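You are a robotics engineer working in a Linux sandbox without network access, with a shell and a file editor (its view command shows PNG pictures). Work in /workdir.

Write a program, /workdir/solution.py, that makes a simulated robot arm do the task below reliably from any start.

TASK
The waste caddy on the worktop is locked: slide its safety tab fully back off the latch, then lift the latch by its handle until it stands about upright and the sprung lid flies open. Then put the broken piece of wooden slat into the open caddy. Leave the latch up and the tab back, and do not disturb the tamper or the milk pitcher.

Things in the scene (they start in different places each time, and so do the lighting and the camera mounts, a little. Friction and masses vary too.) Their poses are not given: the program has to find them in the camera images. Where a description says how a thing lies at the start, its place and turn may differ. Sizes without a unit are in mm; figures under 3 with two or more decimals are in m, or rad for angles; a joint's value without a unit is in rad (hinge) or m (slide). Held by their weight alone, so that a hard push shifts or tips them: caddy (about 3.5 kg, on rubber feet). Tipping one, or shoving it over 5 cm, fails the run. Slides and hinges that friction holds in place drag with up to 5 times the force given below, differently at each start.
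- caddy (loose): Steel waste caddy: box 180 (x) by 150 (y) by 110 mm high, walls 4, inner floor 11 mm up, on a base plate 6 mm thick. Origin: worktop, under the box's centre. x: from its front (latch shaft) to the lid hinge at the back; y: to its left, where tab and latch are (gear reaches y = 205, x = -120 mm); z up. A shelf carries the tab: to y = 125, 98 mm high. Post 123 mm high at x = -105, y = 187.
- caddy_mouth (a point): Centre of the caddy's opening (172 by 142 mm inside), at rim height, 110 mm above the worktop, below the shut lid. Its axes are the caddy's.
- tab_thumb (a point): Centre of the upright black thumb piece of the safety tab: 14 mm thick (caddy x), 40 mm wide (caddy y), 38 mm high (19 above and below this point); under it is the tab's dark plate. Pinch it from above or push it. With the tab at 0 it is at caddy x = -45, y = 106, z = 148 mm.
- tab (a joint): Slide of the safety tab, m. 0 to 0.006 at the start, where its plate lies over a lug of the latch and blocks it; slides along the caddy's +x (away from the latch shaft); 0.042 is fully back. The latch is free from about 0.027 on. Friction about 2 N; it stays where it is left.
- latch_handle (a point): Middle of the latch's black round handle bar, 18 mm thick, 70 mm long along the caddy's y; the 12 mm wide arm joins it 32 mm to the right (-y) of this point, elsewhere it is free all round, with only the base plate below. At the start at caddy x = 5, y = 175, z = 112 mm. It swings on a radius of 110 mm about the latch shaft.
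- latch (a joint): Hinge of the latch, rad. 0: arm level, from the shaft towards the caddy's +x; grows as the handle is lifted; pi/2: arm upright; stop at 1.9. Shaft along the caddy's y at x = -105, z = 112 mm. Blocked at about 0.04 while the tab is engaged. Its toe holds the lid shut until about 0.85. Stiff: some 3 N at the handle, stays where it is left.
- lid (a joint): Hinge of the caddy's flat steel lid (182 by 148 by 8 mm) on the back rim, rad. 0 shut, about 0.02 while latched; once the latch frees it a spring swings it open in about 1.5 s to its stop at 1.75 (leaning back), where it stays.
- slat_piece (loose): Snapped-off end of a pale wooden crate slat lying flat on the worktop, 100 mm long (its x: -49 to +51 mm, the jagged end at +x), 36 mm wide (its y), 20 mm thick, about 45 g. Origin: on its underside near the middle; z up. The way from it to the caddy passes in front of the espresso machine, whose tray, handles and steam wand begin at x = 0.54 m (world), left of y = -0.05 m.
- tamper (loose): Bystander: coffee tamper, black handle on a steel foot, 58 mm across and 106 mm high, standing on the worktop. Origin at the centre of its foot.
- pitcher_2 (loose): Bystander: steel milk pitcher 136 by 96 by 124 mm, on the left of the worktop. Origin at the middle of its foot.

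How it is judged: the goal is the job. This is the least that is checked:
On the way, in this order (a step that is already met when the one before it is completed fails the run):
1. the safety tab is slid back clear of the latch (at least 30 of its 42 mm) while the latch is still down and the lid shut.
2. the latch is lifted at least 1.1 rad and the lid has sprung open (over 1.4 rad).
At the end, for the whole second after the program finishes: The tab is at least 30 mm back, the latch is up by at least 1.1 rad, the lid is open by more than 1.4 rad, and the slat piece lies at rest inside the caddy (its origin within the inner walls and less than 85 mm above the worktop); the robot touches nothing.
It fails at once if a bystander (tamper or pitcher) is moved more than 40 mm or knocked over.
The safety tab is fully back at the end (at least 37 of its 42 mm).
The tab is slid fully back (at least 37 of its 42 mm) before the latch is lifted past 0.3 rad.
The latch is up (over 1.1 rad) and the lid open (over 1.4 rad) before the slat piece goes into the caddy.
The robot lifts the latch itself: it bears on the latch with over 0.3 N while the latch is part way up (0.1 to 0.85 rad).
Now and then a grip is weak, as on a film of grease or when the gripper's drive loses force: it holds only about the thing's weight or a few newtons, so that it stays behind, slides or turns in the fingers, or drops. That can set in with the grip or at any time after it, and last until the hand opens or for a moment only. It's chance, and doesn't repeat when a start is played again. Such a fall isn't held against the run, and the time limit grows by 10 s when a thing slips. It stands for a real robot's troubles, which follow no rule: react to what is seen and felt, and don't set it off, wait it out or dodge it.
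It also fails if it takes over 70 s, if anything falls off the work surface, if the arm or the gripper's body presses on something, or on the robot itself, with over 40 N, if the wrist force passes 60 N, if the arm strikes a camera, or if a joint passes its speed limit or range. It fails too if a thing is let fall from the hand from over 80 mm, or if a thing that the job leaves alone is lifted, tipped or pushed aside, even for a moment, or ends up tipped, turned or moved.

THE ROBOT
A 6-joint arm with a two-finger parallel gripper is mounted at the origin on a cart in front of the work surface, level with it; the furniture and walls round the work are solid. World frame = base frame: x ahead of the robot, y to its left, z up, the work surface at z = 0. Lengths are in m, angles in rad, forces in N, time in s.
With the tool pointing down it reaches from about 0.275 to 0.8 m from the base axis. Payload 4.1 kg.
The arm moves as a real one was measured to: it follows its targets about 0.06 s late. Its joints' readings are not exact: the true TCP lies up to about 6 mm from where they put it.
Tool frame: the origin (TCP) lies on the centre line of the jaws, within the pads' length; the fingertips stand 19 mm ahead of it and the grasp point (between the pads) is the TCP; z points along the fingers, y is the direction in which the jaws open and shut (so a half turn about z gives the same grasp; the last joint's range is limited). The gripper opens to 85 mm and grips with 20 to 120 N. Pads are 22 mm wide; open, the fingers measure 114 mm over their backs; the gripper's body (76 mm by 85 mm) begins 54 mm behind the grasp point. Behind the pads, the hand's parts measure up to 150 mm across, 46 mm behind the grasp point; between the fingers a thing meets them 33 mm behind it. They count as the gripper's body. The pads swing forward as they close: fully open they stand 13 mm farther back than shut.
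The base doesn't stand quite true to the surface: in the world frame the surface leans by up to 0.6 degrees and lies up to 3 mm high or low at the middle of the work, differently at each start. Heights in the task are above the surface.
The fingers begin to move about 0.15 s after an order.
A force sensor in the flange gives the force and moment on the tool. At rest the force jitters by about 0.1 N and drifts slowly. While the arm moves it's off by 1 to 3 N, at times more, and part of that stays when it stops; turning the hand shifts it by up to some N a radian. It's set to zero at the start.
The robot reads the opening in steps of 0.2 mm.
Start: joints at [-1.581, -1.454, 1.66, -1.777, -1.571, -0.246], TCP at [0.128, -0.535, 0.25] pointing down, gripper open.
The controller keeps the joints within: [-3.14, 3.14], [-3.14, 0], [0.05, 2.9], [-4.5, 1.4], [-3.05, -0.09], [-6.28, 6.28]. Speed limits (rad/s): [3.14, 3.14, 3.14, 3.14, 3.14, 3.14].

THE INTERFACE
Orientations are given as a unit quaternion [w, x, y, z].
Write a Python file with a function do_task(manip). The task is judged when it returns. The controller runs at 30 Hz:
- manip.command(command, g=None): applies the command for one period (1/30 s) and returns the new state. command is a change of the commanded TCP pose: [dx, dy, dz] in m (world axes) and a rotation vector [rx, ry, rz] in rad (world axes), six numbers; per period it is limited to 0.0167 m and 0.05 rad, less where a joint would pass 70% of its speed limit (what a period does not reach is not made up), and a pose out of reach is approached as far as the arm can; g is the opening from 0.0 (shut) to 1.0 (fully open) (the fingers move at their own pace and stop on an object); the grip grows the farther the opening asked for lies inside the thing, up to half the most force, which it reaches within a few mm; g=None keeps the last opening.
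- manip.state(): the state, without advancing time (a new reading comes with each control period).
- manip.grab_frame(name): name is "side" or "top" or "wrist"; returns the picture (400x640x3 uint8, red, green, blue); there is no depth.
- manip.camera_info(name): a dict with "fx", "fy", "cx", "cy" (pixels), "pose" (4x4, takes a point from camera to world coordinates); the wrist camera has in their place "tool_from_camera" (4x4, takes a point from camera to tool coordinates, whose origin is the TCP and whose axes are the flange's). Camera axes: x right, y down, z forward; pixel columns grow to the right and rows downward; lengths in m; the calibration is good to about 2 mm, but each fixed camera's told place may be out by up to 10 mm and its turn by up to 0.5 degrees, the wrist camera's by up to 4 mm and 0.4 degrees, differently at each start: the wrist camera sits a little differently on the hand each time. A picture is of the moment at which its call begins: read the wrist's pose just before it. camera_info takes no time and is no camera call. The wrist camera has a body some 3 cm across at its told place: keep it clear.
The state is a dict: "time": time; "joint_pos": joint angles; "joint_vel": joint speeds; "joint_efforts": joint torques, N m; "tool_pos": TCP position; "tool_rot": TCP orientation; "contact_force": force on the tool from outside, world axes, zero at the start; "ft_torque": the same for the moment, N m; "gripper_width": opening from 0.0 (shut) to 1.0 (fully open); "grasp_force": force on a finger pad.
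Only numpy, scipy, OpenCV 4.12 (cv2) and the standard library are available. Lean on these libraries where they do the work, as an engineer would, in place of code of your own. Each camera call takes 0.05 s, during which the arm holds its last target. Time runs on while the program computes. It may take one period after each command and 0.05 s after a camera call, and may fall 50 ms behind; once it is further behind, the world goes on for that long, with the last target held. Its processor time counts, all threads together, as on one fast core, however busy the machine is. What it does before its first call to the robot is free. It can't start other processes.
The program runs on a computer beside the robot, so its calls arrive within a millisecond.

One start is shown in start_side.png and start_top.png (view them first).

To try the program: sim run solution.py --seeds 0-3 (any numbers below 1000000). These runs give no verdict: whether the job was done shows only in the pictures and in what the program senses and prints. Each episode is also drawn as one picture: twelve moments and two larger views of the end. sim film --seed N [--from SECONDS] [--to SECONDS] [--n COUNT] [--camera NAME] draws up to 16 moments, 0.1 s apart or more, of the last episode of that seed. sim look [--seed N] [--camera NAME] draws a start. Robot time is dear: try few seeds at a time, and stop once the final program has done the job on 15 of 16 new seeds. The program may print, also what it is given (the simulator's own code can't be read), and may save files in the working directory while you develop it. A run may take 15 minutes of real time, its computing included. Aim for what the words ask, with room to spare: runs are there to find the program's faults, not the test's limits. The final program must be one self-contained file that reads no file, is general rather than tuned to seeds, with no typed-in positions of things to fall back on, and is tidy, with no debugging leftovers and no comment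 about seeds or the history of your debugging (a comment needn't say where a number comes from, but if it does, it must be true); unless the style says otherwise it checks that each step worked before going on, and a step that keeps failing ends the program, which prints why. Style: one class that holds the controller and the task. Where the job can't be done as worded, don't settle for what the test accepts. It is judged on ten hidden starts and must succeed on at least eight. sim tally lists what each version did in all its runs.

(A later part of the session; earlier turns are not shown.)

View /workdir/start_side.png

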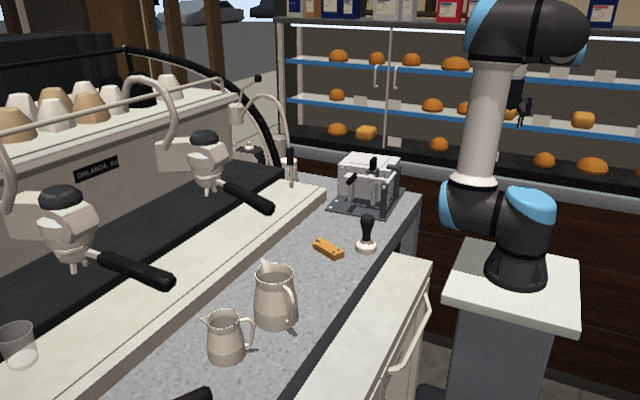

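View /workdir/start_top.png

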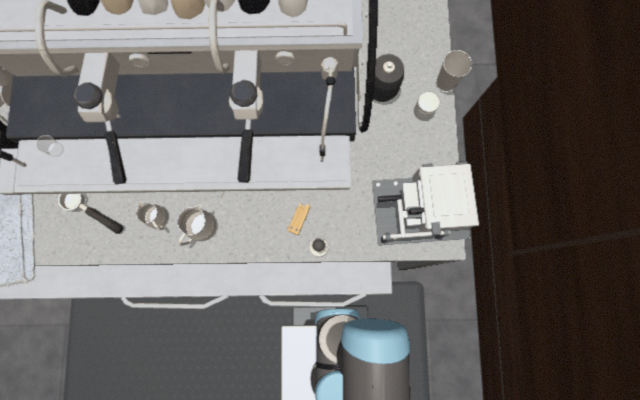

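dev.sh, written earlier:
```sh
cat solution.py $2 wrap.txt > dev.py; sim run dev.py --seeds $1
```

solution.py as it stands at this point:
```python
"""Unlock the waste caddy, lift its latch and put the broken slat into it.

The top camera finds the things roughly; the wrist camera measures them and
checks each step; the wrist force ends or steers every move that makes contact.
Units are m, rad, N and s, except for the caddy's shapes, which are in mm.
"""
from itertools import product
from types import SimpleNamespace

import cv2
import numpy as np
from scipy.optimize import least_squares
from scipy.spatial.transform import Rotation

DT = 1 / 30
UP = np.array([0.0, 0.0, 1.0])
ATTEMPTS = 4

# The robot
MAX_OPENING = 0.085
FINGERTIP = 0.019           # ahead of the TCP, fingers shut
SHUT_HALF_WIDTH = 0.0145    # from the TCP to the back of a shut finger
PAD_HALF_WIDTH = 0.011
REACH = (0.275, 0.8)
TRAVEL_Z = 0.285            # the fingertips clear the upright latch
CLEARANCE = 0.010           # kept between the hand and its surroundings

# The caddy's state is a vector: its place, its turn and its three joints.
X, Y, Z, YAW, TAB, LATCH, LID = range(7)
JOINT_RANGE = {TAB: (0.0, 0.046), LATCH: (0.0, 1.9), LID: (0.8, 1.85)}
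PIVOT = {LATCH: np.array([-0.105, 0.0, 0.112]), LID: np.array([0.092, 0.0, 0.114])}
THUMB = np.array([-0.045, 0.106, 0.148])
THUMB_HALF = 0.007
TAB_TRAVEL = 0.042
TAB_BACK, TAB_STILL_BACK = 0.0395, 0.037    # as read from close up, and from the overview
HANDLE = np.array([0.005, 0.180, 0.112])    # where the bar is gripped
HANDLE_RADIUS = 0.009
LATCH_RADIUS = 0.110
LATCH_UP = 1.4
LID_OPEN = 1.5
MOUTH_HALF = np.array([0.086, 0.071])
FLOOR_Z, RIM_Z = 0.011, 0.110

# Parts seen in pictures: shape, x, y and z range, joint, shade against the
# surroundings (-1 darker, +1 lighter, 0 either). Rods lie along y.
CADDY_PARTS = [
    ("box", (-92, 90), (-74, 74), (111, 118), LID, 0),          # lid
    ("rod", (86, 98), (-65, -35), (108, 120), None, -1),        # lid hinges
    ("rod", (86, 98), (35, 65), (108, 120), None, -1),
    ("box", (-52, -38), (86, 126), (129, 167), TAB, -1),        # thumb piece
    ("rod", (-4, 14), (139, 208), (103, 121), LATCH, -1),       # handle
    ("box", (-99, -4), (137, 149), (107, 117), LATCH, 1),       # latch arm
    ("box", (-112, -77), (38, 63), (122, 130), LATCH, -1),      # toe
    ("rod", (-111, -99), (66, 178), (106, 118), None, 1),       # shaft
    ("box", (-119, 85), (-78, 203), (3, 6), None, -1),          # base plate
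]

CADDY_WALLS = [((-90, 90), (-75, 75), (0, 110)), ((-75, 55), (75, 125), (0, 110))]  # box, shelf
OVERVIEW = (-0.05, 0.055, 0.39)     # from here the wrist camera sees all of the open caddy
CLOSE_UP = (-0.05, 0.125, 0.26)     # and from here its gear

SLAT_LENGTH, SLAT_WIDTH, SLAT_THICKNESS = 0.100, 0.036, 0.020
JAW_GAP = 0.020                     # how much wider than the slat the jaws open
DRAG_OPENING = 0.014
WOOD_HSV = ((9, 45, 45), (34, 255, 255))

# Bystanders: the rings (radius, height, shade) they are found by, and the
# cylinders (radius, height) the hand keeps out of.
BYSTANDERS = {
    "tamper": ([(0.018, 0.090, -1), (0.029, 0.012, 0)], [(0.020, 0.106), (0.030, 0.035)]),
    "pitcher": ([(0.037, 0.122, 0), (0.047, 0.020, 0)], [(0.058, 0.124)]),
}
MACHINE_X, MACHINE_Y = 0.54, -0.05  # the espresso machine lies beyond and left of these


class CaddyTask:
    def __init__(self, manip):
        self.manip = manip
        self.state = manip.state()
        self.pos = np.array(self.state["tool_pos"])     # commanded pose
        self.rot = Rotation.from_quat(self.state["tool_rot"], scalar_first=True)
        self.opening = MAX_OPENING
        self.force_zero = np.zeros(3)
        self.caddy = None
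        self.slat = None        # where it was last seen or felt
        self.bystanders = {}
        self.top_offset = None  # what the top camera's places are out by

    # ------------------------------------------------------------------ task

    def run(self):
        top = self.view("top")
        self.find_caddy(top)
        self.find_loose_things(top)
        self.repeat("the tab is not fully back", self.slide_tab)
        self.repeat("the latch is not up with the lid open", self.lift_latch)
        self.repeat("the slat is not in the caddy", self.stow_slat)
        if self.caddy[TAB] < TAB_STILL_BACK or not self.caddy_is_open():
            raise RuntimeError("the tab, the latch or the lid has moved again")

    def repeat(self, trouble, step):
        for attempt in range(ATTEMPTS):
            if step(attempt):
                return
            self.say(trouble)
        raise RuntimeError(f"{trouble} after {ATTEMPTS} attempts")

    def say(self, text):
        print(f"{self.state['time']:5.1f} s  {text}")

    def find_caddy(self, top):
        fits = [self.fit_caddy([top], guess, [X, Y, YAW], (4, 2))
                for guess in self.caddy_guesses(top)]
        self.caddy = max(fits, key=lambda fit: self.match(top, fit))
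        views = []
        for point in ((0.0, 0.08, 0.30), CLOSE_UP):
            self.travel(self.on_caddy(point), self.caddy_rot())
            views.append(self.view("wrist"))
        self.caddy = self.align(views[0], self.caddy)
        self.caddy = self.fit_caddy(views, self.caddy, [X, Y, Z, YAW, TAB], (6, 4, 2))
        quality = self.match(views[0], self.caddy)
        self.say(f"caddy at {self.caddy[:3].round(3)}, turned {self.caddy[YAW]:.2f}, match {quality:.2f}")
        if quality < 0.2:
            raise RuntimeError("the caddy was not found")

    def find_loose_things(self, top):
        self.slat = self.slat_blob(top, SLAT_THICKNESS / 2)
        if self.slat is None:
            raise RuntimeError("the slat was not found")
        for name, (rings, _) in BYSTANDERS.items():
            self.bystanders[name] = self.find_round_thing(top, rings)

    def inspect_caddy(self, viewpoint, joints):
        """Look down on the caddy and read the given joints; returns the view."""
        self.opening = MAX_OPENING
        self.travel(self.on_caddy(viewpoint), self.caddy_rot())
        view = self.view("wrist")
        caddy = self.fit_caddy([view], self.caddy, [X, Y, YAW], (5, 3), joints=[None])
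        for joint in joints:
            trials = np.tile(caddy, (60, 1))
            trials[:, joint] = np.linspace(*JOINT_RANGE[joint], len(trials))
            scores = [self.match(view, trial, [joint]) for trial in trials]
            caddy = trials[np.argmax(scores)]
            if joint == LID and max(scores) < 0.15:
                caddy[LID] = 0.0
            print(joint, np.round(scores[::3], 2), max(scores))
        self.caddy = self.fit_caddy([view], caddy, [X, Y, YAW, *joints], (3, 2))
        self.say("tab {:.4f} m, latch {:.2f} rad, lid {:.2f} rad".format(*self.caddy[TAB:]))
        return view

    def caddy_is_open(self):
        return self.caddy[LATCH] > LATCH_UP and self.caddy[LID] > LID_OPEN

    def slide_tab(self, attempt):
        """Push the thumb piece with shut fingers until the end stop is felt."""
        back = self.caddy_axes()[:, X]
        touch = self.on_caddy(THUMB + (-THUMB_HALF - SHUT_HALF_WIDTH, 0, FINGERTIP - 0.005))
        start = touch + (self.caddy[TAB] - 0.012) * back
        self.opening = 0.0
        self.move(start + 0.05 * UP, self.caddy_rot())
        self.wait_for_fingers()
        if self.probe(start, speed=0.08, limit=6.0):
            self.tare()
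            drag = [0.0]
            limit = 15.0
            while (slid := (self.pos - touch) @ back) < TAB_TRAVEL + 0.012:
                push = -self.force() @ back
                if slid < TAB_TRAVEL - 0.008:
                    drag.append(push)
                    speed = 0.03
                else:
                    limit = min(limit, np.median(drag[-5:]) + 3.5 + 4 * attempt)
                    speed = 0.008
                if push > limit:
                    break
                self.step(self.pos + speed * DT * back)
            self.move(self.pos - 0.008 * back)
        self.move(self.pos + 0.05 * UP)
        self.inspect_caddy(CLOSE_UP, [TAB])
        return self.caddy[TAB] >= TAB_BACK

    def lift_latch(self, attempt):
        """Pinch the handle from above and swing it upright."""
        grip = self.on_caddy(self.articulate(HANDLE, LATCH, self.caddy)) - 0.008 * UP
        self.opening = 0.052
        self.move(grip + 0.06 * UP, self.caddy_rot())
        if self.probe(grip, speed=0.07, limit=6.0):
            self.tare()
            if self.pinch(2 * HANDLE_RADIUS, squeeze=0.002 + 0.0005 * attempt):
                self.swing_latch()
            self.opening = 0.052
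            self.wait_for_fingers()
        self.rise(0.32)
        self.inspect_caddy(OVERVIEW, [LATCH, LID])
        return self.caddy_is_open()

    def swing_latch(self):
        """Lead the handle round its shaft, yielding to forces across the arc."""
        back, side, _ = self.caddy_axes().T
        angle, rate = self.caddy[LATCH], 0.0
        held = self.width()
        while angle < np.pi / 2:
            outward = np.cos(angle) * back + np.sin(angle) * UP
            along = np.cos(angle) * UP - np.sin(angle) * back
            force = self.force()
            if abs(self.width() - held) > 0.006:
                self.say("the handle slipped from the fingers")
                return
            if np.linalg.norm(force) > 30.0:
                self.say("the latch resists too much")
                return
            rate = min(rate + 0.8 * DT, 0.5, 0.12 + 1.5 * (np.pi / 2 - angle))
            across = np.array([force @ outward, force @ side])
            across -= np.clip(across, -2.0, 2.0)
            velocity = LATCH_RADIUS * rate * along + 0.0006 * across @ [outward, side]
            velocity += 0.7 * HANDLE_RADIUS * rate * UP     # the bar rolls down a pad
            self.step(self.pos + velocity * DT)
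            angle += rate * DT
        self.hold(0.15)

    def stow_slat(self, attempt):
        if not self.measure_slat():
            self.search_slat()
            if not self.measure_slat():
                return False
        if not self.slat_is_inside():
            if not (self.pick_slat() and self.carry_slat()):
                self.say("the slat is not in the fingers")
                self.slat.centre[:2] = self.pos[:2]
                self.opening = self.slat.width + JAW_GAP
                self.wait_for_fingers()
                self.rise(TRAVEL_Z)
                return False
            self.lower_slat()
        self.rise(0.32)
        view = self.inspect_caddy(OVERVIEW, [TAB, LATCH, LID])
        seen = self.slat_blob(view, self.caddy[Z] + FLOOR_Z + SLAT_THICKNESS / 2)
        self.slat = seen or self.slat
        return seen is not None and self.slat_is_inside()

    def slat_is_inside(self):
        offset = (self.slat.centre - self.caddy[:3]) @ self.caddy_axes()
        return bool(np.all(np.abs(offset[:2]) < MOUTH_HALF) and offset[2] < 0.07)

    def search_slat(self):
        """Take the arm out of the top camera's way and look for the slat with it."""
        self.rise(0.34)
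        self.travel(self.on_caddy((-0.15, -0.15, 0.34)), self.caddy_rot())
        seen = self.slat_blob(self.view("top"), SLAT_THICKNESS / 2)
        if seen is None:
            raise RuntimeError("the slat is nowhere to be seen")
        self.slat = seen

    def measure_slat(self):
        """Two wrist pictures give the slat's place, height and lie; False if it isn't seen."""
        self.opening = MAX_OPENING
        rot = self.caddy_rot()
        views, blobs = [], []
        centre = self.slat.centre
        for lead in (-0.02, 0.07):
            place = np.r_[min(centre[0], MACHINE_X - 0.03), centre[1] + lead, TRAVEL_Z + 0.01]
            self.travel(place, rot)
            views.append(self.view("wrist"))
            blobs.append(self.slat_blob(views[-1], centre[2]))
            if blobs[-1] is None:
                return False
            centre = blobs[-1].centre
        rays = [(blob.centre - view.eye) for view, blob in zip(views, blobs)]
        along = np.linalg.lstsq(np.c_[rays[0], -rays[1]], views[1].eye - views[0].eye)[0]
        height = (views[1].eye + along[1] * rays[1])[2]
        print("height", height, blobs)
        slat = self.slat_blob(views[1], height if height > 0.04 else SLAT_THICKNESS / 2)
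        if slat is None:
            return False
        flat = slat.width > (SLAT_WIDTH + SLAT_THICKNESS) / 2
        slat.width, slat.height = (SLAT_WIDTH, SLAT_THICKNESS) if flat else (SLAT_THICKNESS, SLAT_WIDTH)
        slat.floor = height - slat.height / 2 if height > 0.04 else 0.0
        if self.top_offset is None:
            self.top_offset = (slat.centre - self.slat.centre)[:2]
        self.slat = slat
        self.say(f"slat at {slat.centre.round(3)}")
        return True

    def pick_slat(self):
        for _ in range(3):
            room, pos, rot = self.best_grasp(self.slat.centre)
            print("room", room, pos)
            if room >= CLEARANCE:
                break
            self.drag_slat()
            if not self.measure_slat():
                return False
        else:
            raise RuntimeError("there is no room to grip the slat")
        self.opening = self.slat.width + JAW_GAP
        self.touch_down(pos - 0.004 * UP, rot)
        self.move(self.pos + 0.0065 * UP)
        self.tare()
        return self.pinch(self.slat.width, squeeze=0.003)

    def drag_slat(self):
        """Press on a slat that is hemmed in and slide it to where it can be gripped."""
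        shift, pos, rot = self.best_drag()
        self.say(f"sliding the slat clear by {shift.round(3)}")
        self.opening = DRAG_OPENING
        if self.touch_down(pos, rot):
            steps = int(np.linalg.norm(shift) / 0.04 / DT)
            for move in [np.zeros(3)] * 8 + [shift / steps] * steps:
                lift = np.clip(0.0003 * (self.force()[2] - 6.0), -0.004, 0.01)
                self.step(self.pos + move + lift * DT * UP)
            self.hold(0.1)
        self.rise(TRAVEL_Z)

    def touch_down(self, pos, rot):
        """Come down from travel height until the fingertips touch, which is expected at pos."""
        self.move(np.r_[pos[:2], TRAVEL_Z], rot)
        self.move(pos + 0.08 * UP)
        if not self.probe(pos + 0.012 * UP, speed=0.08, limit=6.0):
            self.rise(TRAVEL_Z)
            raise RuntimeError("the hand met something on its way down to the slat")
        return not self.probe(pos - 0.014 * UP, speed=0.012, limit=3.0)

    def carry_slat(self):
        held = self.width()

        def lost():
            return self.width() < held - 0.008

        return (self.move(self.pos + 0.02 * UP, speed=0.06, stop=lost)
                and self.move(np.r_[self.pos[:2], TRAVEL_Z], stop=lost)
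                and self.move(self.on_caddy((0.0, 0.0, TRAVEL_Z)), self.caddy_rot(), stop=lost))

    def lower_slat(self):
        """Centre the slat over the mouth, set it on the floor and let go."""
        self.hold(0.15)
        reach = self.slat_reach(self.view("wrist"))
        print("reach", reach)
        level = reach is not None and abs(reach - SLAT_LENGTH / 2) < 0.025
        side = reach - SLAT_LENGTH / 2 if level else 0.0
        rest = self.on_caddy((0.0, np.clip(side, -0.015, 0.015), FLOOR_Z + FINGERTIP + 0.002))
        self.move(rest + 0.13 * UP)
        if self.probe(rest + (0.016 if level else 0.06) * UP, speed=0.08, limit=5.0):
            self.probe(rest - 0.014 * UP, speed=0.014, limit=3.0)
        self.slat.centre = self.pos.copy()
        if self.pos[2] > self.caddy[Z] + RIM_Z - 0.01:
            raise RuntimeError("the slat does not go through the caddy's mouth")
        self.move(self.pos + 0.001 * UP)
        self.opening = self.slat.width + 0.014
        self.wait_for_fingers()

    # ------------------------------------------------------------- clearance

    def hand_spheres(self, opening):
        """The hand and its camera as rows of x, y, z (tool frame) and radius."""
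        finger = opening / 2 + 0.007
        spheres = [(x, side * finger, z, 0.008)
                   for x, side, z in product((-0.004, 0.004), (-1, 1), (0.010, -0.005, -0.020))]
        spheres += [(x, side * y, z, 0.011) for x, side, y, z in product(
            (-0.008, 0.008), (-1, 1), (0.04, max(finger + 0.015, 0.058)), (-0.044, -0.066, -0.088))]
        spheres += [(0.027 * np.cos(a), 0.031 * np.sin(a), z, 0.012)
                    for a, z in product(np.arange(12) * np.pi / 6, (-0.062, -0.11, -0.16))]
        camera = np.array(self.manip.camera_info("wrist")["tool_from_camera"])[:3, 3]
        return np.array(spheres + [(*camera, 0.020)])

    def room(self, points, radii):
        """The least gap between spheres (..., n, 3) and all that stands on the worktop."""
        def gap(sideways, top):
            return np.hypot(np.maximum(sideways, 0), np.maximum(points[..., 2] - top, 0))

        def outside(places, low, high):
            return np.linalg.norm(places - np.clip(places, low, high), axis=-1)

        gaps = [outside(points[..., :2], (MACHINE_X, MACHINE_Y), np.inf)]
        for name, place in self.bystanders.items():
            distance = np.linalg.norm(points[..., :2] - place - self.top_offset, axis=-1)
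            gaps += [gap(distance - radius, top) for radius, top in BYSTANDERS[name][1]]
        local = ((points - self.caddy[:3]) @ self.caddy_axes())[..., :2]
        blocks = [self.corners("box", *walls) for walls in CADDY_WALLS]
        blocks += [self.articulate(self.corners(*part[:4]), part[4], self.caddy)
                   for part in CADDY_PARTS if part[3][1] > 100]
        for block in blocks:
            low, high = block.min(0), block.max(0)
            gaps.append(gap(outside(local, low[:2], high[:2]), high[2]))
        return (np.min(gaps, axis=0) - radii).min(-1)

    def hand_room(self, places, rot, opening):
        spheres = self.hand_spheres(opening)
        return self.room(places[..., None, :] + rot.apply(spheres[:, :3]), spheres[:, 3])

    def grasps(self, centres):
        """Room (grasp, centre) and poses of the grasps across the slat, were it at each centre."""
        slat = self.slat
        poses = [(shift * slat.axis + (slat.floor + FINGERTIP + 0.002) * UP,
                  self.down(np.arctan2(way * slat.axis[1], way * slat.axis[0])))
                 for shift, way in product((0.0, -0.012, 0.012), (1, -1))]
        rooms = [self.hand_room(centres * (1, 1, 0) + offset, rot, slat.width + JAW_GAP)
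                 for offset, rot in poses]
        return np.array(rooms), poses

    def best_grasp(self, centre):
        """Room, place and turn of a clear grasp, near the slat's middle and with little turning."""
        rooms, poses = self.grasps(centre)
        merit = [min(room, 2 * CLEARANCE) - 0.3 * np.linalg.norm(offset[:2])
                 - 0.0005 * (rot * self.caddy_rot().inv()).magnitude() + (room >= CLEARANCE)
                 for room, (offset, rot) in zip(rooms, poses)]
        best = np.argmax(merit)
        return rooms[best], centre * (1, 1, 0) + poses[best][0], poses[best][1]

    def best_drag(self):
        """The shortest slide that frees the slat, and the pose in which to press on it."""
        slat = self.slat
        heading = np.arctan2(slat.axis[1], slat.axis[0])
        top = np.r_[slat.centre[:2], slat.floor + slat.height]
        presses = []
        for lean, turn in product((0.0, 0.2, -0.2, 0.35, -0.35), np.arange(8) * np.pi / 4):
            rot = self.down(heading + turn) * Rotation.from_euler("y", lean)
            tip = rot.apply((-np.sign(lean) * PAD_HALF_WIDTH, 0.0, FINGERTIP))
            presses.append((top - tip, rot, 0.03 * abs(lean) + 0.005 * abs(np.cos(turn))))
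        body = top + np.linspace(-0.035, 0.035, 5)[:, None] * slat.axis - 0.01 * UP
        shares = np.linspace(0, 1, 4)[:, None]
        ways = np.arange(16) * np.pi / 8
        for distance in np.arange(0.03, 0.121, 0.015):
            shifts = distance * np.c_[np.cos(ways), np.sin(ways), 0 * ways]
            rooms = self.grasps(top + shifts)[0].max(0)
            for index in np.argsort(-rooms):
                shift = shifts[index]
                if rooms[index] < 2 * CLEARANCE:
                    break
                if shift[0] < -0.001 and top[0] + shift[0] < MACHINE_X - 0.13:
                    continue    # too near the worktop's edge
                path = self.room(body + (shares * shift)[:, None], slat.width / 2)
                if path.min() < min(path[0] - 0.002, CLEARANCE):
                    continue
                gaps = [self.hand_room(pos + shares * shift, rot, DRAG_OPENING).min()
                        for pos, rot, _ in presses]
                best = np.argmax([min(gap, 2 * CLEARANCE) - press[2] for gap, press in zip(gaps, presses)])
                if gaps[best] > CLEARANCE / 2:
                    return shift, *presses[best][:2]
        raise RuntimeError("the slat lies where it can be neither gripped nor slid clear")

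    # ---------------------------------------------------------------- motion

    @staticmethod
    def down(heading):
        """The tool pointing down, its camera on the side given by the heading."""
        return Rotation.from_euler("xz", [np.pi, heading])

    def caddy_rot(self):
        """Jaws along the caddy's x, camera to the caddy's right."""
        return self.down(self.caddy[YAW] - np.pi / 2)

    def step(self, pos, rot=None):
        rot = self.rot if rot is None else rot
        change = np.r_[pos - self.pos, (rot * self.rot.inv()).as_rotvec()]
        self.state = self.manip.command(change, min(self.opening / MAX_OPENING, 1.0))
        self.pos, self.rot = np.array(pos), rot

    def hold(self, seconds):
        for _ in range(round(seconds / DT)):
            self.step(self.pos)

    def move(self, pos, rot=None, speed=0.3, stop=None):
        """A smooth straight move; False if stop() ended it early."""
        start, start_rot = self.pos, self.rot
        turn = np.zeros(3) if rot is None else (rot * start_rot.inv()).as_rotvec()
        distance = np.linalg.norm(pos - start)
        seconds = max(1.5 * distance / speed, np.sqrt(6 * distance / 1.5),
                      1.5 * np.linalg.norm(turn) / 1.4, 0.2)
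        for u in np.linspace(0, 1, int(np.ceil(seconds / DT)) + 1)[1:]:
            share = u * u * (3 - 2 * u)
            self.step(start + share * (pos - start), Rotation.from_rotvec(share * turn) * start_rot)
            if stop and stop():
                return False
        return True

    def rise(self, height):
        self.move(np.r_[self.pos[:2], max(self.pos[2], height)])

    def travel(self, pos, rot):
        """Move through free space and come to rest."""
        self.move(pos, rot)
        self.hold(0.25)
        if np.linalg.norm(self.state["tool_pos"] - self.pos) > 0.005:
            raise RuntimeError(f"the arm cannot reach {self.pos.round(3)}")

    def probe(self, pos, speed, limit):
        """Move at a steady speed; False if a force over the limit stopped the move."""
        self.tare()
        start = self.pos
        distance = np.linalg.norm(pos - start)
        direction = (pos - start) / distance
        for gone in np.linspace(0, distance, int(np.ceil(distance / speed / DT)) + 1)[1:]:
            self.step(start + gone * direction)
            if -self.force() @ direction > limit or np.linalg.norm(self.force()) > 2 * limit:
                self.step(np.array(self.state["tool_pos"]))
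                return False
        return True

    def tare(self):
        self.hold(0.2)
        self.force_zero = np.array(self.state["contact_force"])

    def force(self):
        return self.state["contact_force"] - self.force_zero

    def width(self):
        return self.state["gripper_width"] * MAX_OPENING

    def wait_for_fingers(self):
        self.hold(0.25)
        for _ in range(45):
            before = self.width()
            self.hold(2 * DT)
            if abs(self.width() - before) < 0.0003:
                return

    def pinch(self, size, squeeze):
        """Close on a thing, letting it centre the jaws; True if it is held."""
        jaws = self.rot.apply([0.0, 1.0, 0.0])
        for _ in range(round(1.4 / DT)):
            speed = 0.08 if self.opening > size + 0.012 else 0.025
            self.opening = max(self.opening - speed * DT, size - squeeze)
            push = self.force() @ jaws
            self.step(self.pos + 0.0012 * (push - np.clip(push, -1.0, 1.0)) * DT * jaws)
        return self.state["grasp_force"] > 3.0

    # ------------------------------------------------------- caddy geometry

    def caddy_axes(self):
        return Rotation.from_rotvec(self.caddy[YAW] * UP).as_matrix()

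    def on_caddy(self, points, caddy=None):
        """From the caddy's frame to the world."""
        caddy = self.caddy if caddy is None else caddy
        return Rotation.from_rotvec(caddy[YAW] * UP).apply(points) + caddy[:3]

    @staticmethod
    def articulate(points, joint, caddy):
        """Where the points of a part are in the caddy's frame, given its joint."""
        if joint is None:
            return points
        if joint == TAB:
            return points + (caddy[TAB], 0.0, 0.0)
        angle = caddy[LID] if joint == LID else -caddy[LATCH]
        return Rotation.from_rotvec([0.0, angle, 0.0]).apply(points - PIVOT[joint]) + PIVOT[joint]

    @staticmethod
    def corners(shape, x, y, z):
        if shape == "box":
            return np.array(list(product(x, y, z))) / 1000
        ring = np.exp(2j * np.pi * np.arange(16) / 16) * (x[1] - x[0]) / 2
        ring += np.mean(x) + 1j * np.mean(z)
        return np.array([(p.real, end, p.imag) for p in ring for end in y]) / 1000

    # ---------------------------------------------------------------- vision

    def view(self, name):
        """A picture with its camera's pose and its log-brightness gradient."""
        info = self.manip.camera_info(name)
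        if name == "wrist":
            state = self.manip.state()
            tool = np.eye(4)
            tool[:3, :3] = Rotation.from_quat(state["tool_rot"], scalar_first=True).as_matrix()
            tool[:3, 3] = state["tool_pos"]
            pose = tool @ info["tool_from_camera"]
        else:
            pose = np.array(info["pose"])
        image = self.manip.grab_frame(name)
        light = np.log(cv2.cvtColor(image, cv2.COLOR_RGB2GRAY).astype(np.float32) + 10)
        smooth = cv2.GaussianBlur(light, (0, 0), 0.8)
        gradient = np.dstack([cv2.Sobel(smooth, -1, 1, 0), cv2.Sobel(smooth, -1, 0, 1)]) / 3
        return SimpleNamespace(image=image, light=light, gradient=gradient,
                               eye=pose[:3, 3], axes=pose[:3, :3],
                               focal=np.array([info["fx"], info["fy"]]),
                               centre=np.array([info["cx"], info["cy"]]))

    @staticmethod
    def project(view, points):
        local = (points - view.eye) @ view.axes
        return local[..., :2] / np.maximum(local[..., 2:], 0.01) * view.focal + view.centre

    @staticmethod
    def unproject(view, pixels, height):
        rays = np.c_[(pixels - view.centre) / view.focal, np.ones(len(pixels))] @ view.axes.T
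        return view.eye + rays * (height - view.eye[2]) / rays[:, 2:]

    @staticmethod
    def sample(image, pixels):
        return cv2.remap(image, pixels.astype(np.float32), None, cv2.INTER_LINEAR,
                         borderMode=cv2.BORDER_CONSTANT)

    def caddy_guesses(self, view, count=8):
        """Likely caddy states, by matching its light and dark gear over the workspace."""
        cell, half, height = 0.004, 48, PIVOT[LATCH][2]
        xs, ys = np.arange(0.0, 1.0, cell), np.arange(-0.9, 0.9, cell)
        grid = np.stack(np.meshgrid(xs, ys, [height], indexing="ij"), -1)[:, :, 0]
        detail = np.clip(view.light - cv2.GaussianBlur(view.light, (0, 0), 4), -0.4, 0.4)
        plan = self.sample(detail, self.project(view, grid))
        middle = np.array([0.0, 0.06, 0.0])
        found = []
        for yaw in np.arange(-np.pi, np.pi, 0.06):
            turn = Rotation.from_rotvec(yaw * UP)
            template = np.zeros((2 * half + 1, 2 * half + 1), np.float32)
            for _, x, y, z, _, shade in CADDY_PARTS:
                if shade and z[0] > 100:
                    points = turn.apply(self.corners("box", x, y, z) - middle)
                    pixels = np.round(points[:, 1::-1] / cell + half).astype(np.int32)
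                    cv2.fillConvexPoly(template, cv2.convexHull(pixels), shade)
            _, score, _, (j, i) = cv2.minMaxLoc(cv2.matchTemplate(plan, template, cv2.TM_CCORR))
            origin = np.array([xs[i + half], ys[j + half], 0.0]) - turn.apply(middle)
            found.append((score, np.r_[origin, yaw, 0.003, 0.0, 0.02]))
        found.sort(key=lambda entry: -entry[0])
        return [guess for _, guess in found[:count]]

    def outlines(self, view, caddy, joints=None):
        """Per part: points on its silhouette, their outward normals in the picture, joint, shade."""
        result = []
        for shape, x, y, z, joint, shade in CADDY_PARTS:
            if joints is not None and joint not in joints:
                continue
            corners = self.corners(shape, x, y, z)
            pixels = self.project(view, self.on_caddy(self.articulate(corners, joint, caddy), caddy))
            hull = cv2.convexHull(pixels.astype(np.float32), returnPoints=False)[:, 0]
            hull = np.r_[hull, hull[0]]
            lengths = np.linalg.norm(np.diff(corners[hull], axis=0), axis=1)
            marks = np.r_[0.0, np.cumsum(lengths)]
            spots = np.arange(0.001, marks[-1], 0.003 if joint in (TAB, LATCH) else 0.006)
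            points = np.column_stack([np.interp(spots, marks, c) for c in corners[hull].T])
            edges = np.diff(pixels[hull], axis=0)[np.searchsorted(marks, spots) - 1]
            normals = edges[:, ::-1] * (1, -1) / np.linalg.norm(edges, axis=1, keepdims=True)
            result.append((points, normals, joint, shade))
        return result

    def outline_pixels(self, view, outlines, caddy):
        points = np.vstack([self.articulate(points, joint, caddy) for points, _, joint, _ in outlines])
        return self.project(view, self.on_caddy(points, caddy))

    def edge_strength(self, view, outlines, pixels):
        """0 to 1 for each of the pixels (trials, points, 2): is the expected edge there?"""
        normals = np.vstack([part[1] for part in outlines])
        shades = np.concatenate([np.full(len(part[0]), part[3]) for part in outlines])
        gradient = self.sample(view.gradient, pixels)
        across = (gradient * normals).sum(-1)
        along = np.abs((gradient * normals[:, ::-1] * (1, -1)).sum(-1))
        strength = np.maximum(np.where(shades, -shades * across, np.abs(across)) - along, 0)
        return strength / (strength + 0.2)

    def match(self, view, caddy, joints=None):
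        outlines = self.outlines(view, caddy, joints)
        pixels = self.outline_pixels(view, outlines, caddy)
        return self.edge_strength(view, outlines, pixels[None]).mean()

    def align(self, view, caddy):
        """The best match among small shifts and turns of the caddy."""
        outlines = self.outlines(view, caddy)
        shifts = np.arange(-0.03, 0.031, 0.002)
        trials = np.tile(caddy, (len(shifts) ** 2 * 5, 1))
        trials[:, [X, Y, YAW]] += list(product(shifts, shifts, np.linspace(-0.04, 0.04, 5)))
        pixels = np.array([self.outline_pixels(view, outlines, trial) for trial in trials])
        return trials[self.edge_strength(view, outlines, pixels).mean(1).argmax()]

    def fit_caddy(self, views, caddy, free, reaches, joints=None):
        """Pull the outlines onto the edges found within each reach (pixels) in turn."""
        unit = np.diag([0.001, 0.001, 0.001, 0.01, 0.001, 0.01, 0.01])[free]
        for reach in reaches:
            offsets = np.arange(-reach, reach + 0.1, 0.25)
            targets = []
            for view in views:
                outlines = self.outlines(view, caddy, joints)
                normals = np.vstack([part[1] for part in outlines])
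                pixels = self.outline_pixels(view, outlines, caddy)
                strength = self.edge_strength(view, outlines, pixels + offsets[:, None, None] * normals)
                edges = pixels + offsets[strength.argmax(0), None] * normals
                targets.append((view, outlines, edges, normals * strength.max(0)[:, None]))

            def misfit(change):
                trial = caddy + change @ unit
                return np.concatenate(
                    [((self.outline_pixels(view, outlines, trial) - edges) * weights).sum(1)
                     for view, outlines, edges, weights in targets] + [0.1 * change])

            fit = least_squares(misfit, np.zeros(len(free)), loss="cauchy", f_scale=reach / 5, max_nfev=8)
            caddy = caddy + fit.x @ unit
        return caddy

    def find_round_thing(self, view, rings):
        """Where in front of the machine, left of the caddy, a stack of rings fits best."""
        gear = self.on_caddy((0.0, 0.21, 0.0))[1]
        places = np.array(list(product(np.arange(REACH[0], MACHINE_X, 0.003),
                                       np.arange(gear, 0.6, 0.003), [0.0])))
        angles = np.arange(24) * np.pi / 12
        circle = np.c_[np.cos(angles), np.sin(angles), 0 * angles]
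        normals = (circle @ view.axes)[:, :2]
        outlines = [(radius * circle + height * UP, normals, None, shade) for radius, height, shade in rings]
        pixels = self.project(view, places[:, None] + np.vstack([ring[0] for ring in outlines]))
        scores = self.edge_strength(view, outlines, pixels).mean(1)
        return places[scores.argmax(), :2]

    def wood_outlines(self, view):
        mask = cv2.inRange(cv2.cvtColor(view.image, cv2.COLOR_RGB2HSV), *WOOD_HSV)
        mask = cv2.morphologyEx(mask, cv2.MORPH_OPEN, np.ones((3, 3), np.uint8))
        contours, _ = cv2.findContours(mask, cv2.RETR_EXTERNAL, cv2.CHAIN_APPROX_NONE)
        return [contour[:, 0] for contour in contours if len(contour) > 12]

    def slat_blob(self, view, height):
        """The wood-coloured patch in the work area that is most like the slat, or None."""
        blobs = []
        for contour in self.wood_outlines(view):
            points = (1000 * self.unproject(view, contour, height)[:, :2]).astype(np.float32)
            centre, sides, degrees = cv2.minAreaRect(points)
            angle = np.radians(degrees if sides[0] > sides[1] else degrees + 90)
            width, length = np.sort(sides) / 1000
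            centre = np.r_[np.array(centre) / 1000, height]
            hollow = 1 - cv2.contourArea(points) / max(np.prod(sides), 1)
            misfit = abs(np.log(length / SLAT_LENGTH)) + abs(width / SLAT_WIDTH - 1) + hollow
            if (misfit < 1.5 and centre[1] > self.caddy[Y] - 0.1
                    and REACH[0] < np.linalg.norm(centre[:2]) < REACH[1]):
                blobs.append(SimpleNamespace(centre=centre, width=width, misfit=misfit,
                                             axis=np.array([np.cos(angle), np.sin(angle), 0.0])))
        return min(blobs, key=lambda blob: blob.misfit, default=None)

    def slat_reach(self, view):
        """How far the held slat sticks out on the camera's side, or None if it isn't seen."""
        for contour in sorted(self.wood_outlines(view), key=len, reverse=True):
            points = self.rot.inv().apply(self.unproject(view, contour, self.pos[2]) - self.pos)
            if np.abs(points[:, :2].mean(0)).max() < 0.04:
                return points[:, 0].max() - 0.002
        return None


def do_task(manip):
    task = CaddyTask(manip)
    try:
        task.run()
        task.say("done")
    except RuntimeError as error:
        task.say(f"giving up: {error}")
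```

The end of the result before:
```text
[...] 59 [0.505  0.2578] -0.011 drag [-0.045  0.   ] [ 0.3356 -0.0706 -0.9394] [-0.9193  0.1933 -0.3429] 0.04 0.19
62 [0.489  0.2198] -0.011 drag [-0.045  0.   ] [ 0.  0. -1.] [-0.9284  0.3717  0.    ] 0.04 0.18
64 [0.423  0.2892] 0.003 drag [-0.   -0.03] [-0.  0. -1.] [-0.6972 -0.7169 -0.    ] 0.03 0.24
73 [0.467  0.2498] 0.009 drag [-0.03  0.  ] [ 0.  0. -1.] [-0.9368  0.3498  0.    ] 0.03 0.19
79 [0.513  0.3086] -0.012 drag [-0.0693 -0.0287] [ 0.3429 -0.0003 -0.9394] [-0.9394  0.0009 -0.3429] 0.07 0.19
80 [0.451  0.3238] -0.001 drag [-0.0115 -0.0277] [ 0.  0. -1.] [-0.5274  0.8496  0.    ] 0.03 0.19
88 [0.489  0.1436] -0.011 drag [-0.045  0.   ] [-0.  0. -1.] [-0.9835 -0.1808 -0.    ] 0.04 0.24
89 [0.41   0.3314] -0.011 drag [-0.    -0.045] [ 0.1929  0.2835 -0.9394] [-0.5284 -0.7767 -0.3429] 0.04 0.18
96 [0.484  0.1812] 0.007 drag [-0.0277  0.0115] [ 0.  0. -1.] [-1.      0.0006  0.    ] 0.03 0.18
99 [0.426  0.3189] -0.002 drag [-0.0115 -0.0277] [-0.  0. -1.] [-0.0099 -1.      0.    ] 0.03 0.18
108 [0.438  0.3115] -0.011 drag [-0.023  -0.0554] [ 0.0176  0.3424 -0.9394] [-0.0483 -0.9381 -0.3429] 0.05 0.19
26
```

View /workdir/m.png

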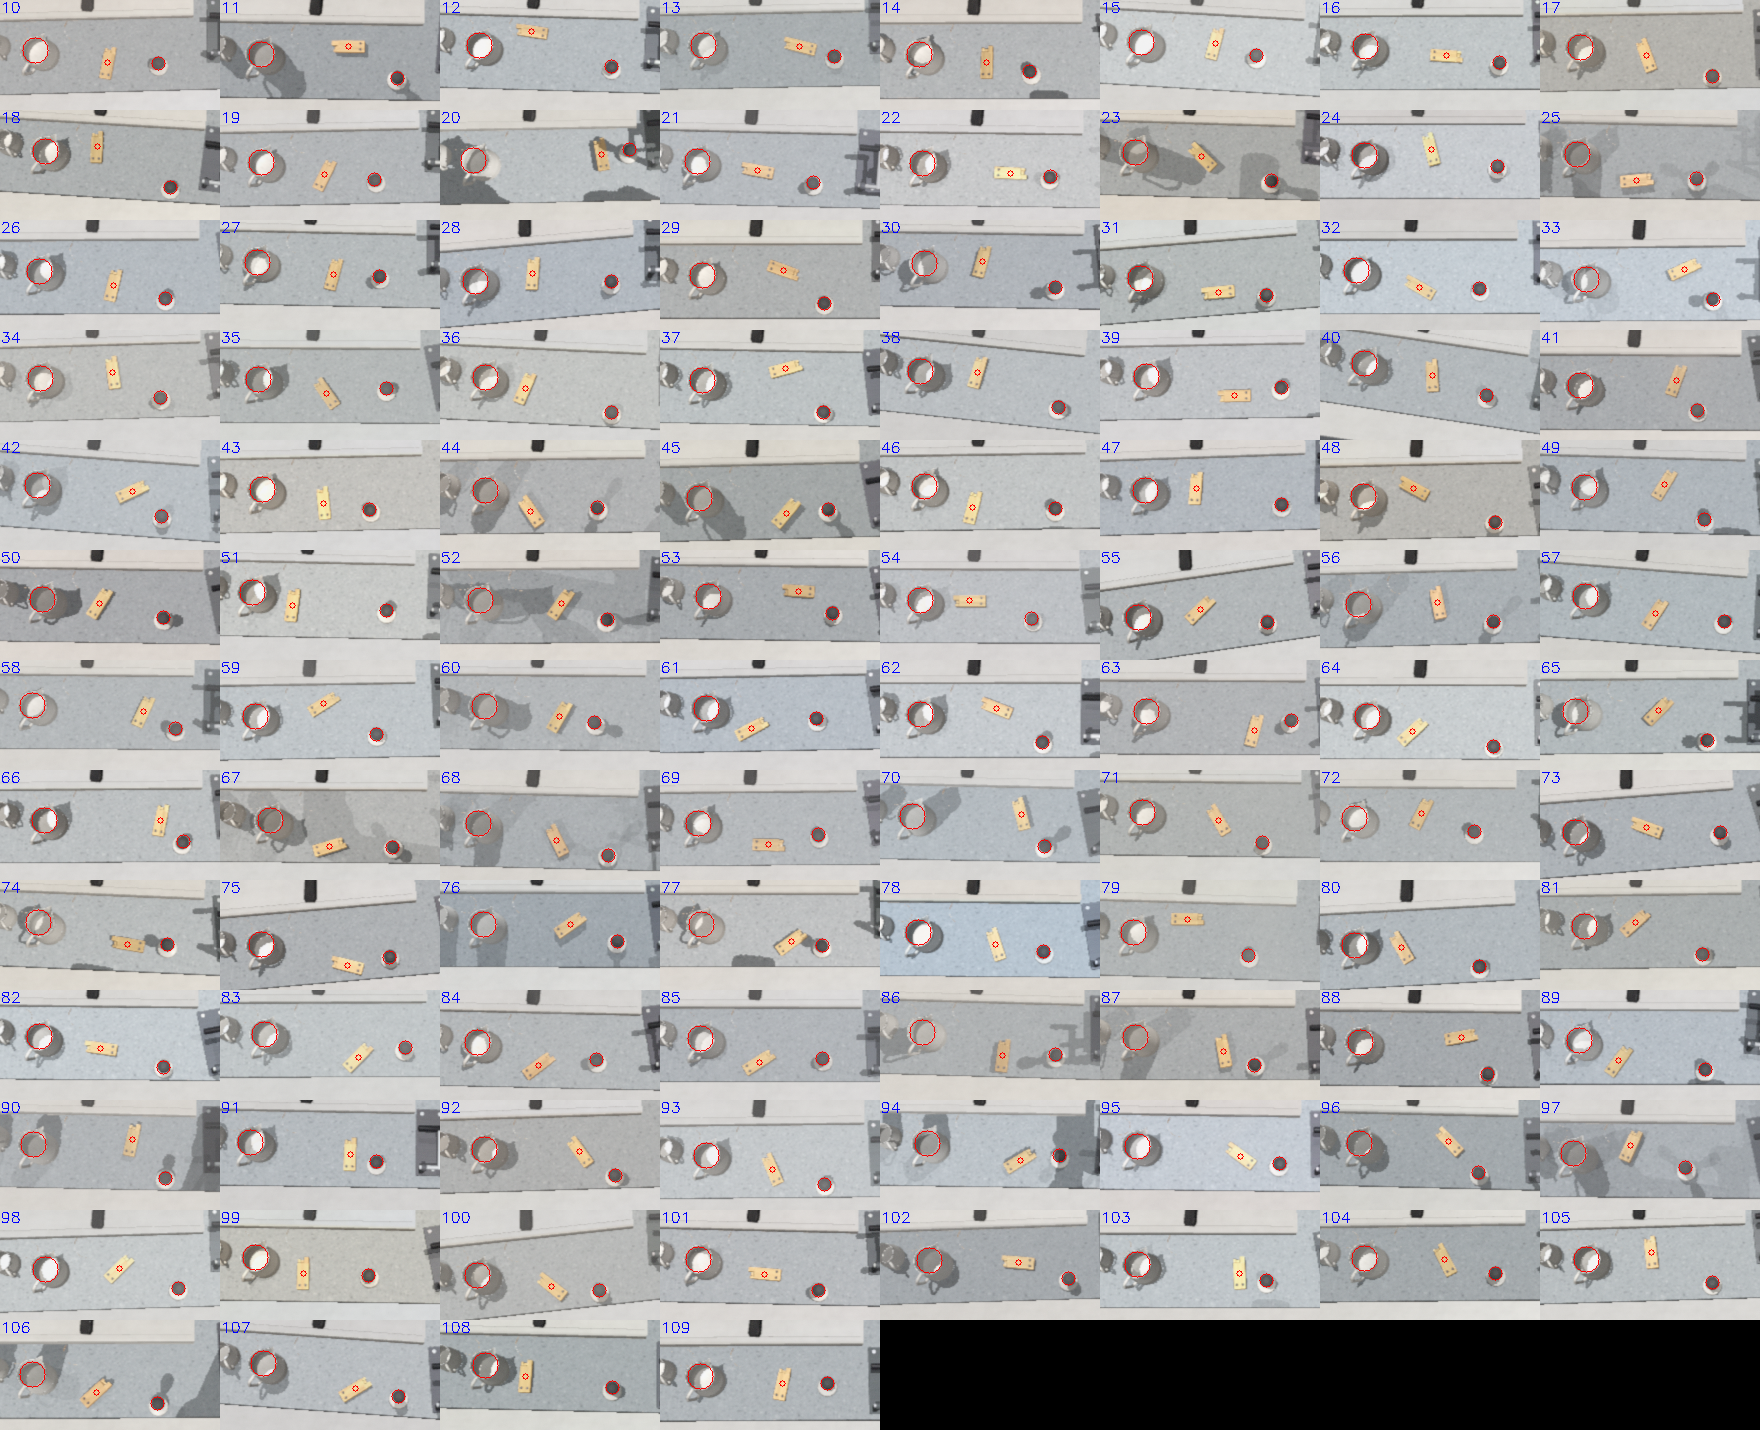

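```bash
cd /workdir; head -7 ed.py > edh.py; cat edh.py - > ed2.py <<'E'
rep("[(0.058, 0.124)]","[(0.052, 0.124)]")
rep("(-0.062, -0.11, -0.16))]","(-0.062, -0.11, -0.25))]")
between("        presses = []","        body = top",'''        hand = self.hand_spheres(DRAG_OPENING)
        poses, costs = [], []
        for lean, turn, along in product((0.0, 0.25, -0.25, 0.45, -0.45),
                                         np.arange(12) * np.pi / 6, (0.0, -0.02, 0.02)):
            rot = self.down(heading + turn) * Rotation.from_euler("y", lean)
            tip = rot.apply((-np.sign(lean) * PAD_HALF_WIDTH, 0.0, FINGERTIP))
            poses.append((top + along * slat.axis - tip, rot))
            costs.append(0.02 * abs(lean) + 0.003 * abs(np.cos(turn)) + 0.4 * abs(along)
                         + 0.0005 * (rot * self.caddy_rot().inv()).magnitude())
        hands = np.array([pos + rot.apply(hand[:, :3]) for pos, rot in poses])
        usable = np.flatnonzero(self.room(hands, hand[:, 3]) > CLEARANCE / 2)
''')
between("                gaps = [self.hand_room","        raise RuntimeError(\"the slat lies",'''                gaps = self.room(hands[usable] + (shares * shift)[:, None, None], hand[:, 3]).min(0)
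                if np.any(gaps > CLEARANCE / 2):
                    merit = np.minimum(gaps, 2 * CLEARANCE) - np.take(costs, usable) + (gaps > CLEARANCE / 2)
                    return shift, *poses[usable[merit.argmax()]]
''')
between("    def hand_room","    def grasps","")
between("        rooms = [self.hand_room(centres","        return np.array(rooms)",'''        hand = self.hand_spheres(slat.width + JAW_GAP)
        places = centres[..., None, :] * (1, 1, 0)
        rooms = [self.room(places + offset + rot.apply(hand[:, :3]), hand[:, 3]) for offset, rot in poses]
''')
open('solution.py','w').write(s)
E
python3 ed2.py; python3 st.py; sh dev.sh 0,11
```

```text
11 [0.497  0.1824] -0.011 drag [-0.06  0.  ] [ 0.435  -0.0003 -0.9004] [-0.9004  0.0007 -0.435 ] 0.04 0.19
12 [0.52   0.2965 0.01  ] -0.012 the slat lies where it can be neither gripped nor slid clear {'tamper': array([0.422, 0.051]), 'pitcher': array([0.479, 0.423])}
18 [0.493  0.2795] 0.008 drag [-0.0115 -0.0277] [ 0.  0. -1.] [-0.8533  0.5215  0.    ] 0.03 0.17
20 [0.536  0.0821 0.01  ] -0.012 the slat lies where it can be neither gripped nor slid clear {'tamper': array([ 0.5   , -0.0016]), 'pitcher': array([0.464 , 0.4394])}
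29 [0.485  0.1967] -0.011 drag [-0.03  0.  ] [ 0.  0. -1.] [-0.9409  0.3386  0.    ] 0.03 0.19
33 [0.498  0.1326] -0.011 drag [-0.045  0.   ] [ 0.2463 -0.023  -0.9689] [-0.9647  0.0901 -0.2474] 0.03 0.2
36 [0.442  0.3139] -0.011 drag [ 0.0172 -0.0416] [ 0.1632  0.4032 -0.9004] [-0.3379 -0.8346 -0.435 ] 0.03 0.25
37 [0.511  0.1904] -0.012 drag [-0.06  0.  ] [ 0.4215  0.1073 -0.9004] [-0.8726 -0.2221 -0.435 ] 0.04 0.18
42 [0.471  0.1701] 0.007 drag [-0.03  0.  ] [-0.  0. -1.] [-0.9061 -0.4231  0.    ] 0.03 0.23
46 [0.404  0.2893] 0.006 drag [-0.   -0.03] [-0.  0. -1.] [-0.2158 -0.9764  0.    ] 0.04 0.2
47 [0.471  0.2814] 0.01 drag [-0.   -0.03] [ 0.  0. -1.] [-0.8399  0.5428  0.    ] 0.03 0.19
48 [0.495  0.2888] -0.011 drag [-0.045  0.   ] [-0.  0. -1.] [-0.9995 -0.033   0.    ] 0.03 0.23
51 [0.431  0.3523] -0.011 drag [-0.   -0.06] [ 0.0391  0.4332 -0.9004] [-0.081  -0.8968 -0.435 ] 0.04 0.18
53 [0.49   0.1506] -0.011 drag [-0.045  0.   ] [ 0.2471 -0.0122 -0.9689] [-0.9677  0.0477 -0.2474] 0.03 0.19
54 [0.47   0.3013] 0.001 drag [-0.03  0.  ] [-0.  0. -1.] [-0.8664 -0.4994 -0.    ] 0.03 0.25
59 [0.505  0.2578] -0.011 drag [-0.045  0.   ] [ 0.4343  0.0237 -0.9004] [-0.8991 -0.0491 -0.435 ] 0.03 0.18
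62 [0.489  0.2198] -0.011 drag [-0.045  0.   ] [ 0.2449  0.0352 -0.9689] [-0.9591 -0.1379 -0.2474] 0.03 0.18
64 [0.423  0.2892] 0.009 drag [-0.   -0.03] [-0.  0. -1.] [-0.6972 -0.7169 -0.    ] 0.04 0.19
73 [0.467  0.2498] 0.009 drag [-0.03  0.  ] [ 0.  0. -1.] [-0.9368  0.3498  0.    ] 0.04 0.24
79 [0.513  0.3086] -0.012 drag [-0.075  0.   ] [ 0.435  -0.0004 -0.9004] [-0.9004  0.0008 -0.435 ] 0.04 0.2
80 [0.451  0.3238] 0.005 drag [-0.0115 -0.0277] [-0. -0. -1.] [ 0.5274 -0.8496 -0.    ] 0.03 0.24
88 [0.489  0.1436] -0.011 drag [-0.045  0.   ] [ 0.2433  0.0447 -0.9689] [-0.9529 -0.1752 -0.2474] 0.03 0.18
89 [0.41   0.3314] -0.011 drag [-0.    -0.045] [ 0.1392  0.2046 -0.9689] [-0.545  -0.8011 -0.2474] 0.04 0.18
96 [0.484  0.1812] 0.007 drag [-0.0277  0.0115] [ 0.  0. -1.] [-0.9658  0.2594  0.    ] 0.03 0.18
99 [0.426  0.3189] 0.004 drag [-0.0115 -0.0277] [-0.  0. -1.] [-0.0099 -1.      0.    ] 0.04 0.19
108 [0.438  0.3115] -0.011 drag [-0.0172 -0.0416] [ 0.0224  0.4344 -0.9004] [-0.0463 -0.8993 -0.435 ] 0.04 0.24
26
seed 0: ran (42.47 s, 1.02 s of it while the program computed)
  peaks (forces smoothed over 0.04 s; joint_speed as a share of its limit): {'wrist_N': 19.69, 'joint_speed': 0.61}
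  printed:
      3.9 s  caddy at [ 0.491 -0.269  0.001], turned -0.08, match 0.39
    4 [0.01 0.02 0.   0.02 0.   0.09 0.14 0.02 0.01 0.   0.01 0.   0.2  0.12
     0.06 0.03 0.06 0.32 0.59 0.23] 0.5896639903467562
     10.8 s  tab 0.0412 m, latch 0.00 rad, lid 0.02 rad
    5 [0.06 0.06 0.05 0.05 0.01 0.01 0.04 0.05 0.03 0.04 0.06 0.04 0.12 0.06
     0.03 0.17 0.35 0.13 0.07 0.08] 0.3453754624275589
    6 [0.07 0.07 0.05 0.05 0.04 0.05 0.06 0.02 0.14 0.12 0.09 0.1  0.13 0.1
     0.11 0.13 0.14 0.11 0.1  0.1 ] 0.2105769785885181
     20.5 s  tab 0.0412 m, latch 1.55 rad, lid 1.73 rad
    height 0.019236593387595813 [namespace(centre=array([0.4354194 , 0.12656161, 0.01      ]), width=np.float64(0.04022394943237305), misfit=np.float64(0.24230478436036793), axis=array([-0.93760356,  0.34770614,  0.        ])), namespace(centre=array([0.43772693, 0.12458063, 0.01      ]), width=np.float64(0.037066253662109375), misfit=np.float64(0.16596233533901805), axis=array([-0.93780717,  0.34715662,  0.        ]))]
     23.4 s  slat at [0.438 0.125 0.01 ]
    room 0.03530147778464496 [0.43772693 0.12458063 0.021     ]
    reach 0.049039301082947205
    4 [0.   0.   0.01 0.   0.   0.01 0.02 0.1  0.   0.   0.01 0.02 0.2  0.29
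     0.04 0.06 0.21 0.48 0.48 0.25] 0.5655622581245677
    5 [0.06 0.05 0.05 0.04 0.02 0.01 0.03 0.05 0.03 0.04 0.06 0.05 0.14 0.07
     0.04 0.13 0.36 0.13 0.11 0.08] 0.36002358710456966
    6 [0.1  0.07 0.06 0.07 0.04 0.05 0.07 0.02 0.18 0.13 0.11 0.1  0.13 0.1
     0.11 0.13 0.15 0.12 0.1  0.1 ] 0.21622192526627435
     41.1 s  tab 0.0414 m, latch 1.55 rad, lid 1.73 rad
     41.1 s  done
    key 0.2752_0.0523
seed 11: ran (53.24 s, 1.12 s of it while the program computed)
  peaks (forces smoothed over 0.04 s; joint_speed as a share of its limit): {'wrist_N': 13.8, 'joint_speed': 0.45}
  printed:
      3.9 s  caddy at [ 0.524 -0.296 -0.005], turned -0.08, match 0.45
    4 [0.04 0.03 0.03 0.03 0.08 0.11 0.16 0.09 0.03 0.04 0.04 0.07 0.22 0.26
     0.24 0.15 0.26 0.34 0.48 0.21] 0.5084858405643105
     11.2 s  tab 0.0416 m, latch 0.00 rad, lid 0.02 rad
    5 [0.06 0.08 0.08 0.06 0.   0.01 0.04 0.04 0.03 0.03 0.03 0.04 0.06 0.05
     0.07 0.18 0.32 0.14 0.1  0.1 ] 0.32455248710417833
    6 [0.06 0.05 0.03 0.03 0.03 0.03 0.04 0.04 0.2  0.17 0.15 0.14 0.18 0.15
     0.16 0.16 0.13 0.21 0.12 0.13] 0.23377663119426415
     20.9 s  tab 0.0416 m, latch 1.56 rad, lid 1.69 rad
    height 0.01128493608628156 [namespace(centre=array([0.49130017, 0.17960973, 0.01      ]), width=np.float64(0.03705345916748047), misfit=np.float64(0.1705236590506377), axis=array([-0.02470935,  0.99969468,  0.        ])), namespace(centre=array([0.49256165, 0.17923767, 0.01      ]), width=np.float64(0.036830631256103516), misfit=np.float64(0.13491555256077964), axis=array([-0.02320657,  0.99973069,  0.        ]))]
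     24.2 s  slat at [0.493 0.179 0.01 ]
    room -0.011 [0.49256165 0.17923767 0.021     ]
     24.2 s  sliding the slat clear by [-0.045  0.     0.   ]
    height 0.012363850868655935 [namespace(centre=array([0.44653506, 0.17914322, 0.01      ]), width=np.float64(0.036688098907470705), misfit=np.float64(0.16494166983912578), axis=array([-0.02322869,  0.99973018,  0.        ])), namespace(centre=array([0.44782538, 0.17917401, 0.01      ]), width=np.float64(0.036820716857910156), misfit=np.float64(0.13778797478908697), axis=array([-0.02527337,  0.99968058,  0.        ]))]
     34.9 s  slat at [0.448 0.179 0.01 ]
    room 0.022990961130709763 [0.44782538 0.17917401 0.021     ]
    reach 0.051766546734609876
    4 [0.   0.01 0.01 0.01 0.01 0.04 0.03 0.08 0.05 0.01 0.02 0.01 0.05 0.26
     0.25 0.18 0.2  0.22 0.46 0.38] 0.4587685335062773
    5 [0.05 0.07 0.07 0.05 0.01 0.01 0.05 0.04 0.04 0.03 0.03 0.04 0.07 0.05
     0.07 0.16 0.36 0.15 0.1  0.07] 0.36418450623981913
    6 [0.06 0.05 0.05 0.05 0.03 0.04 0.03 0.03 0.17 0.17 0.15 0.13 0.16 0.14
     0.15 0.16 0.15 0.22 0.13 0.13] 0.24408090728818274
     51.9 s  tab 0.0427 m, latch 1.55 rad, lid 1.69 rad
     51.9 s  done
    key 0.2417_0.0510
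seed 0 drawn, picture: /workdir/pics/film_8_0.png
seed 11 drawn, picture: /workdir/pics/film_8_11.png
2 run
```

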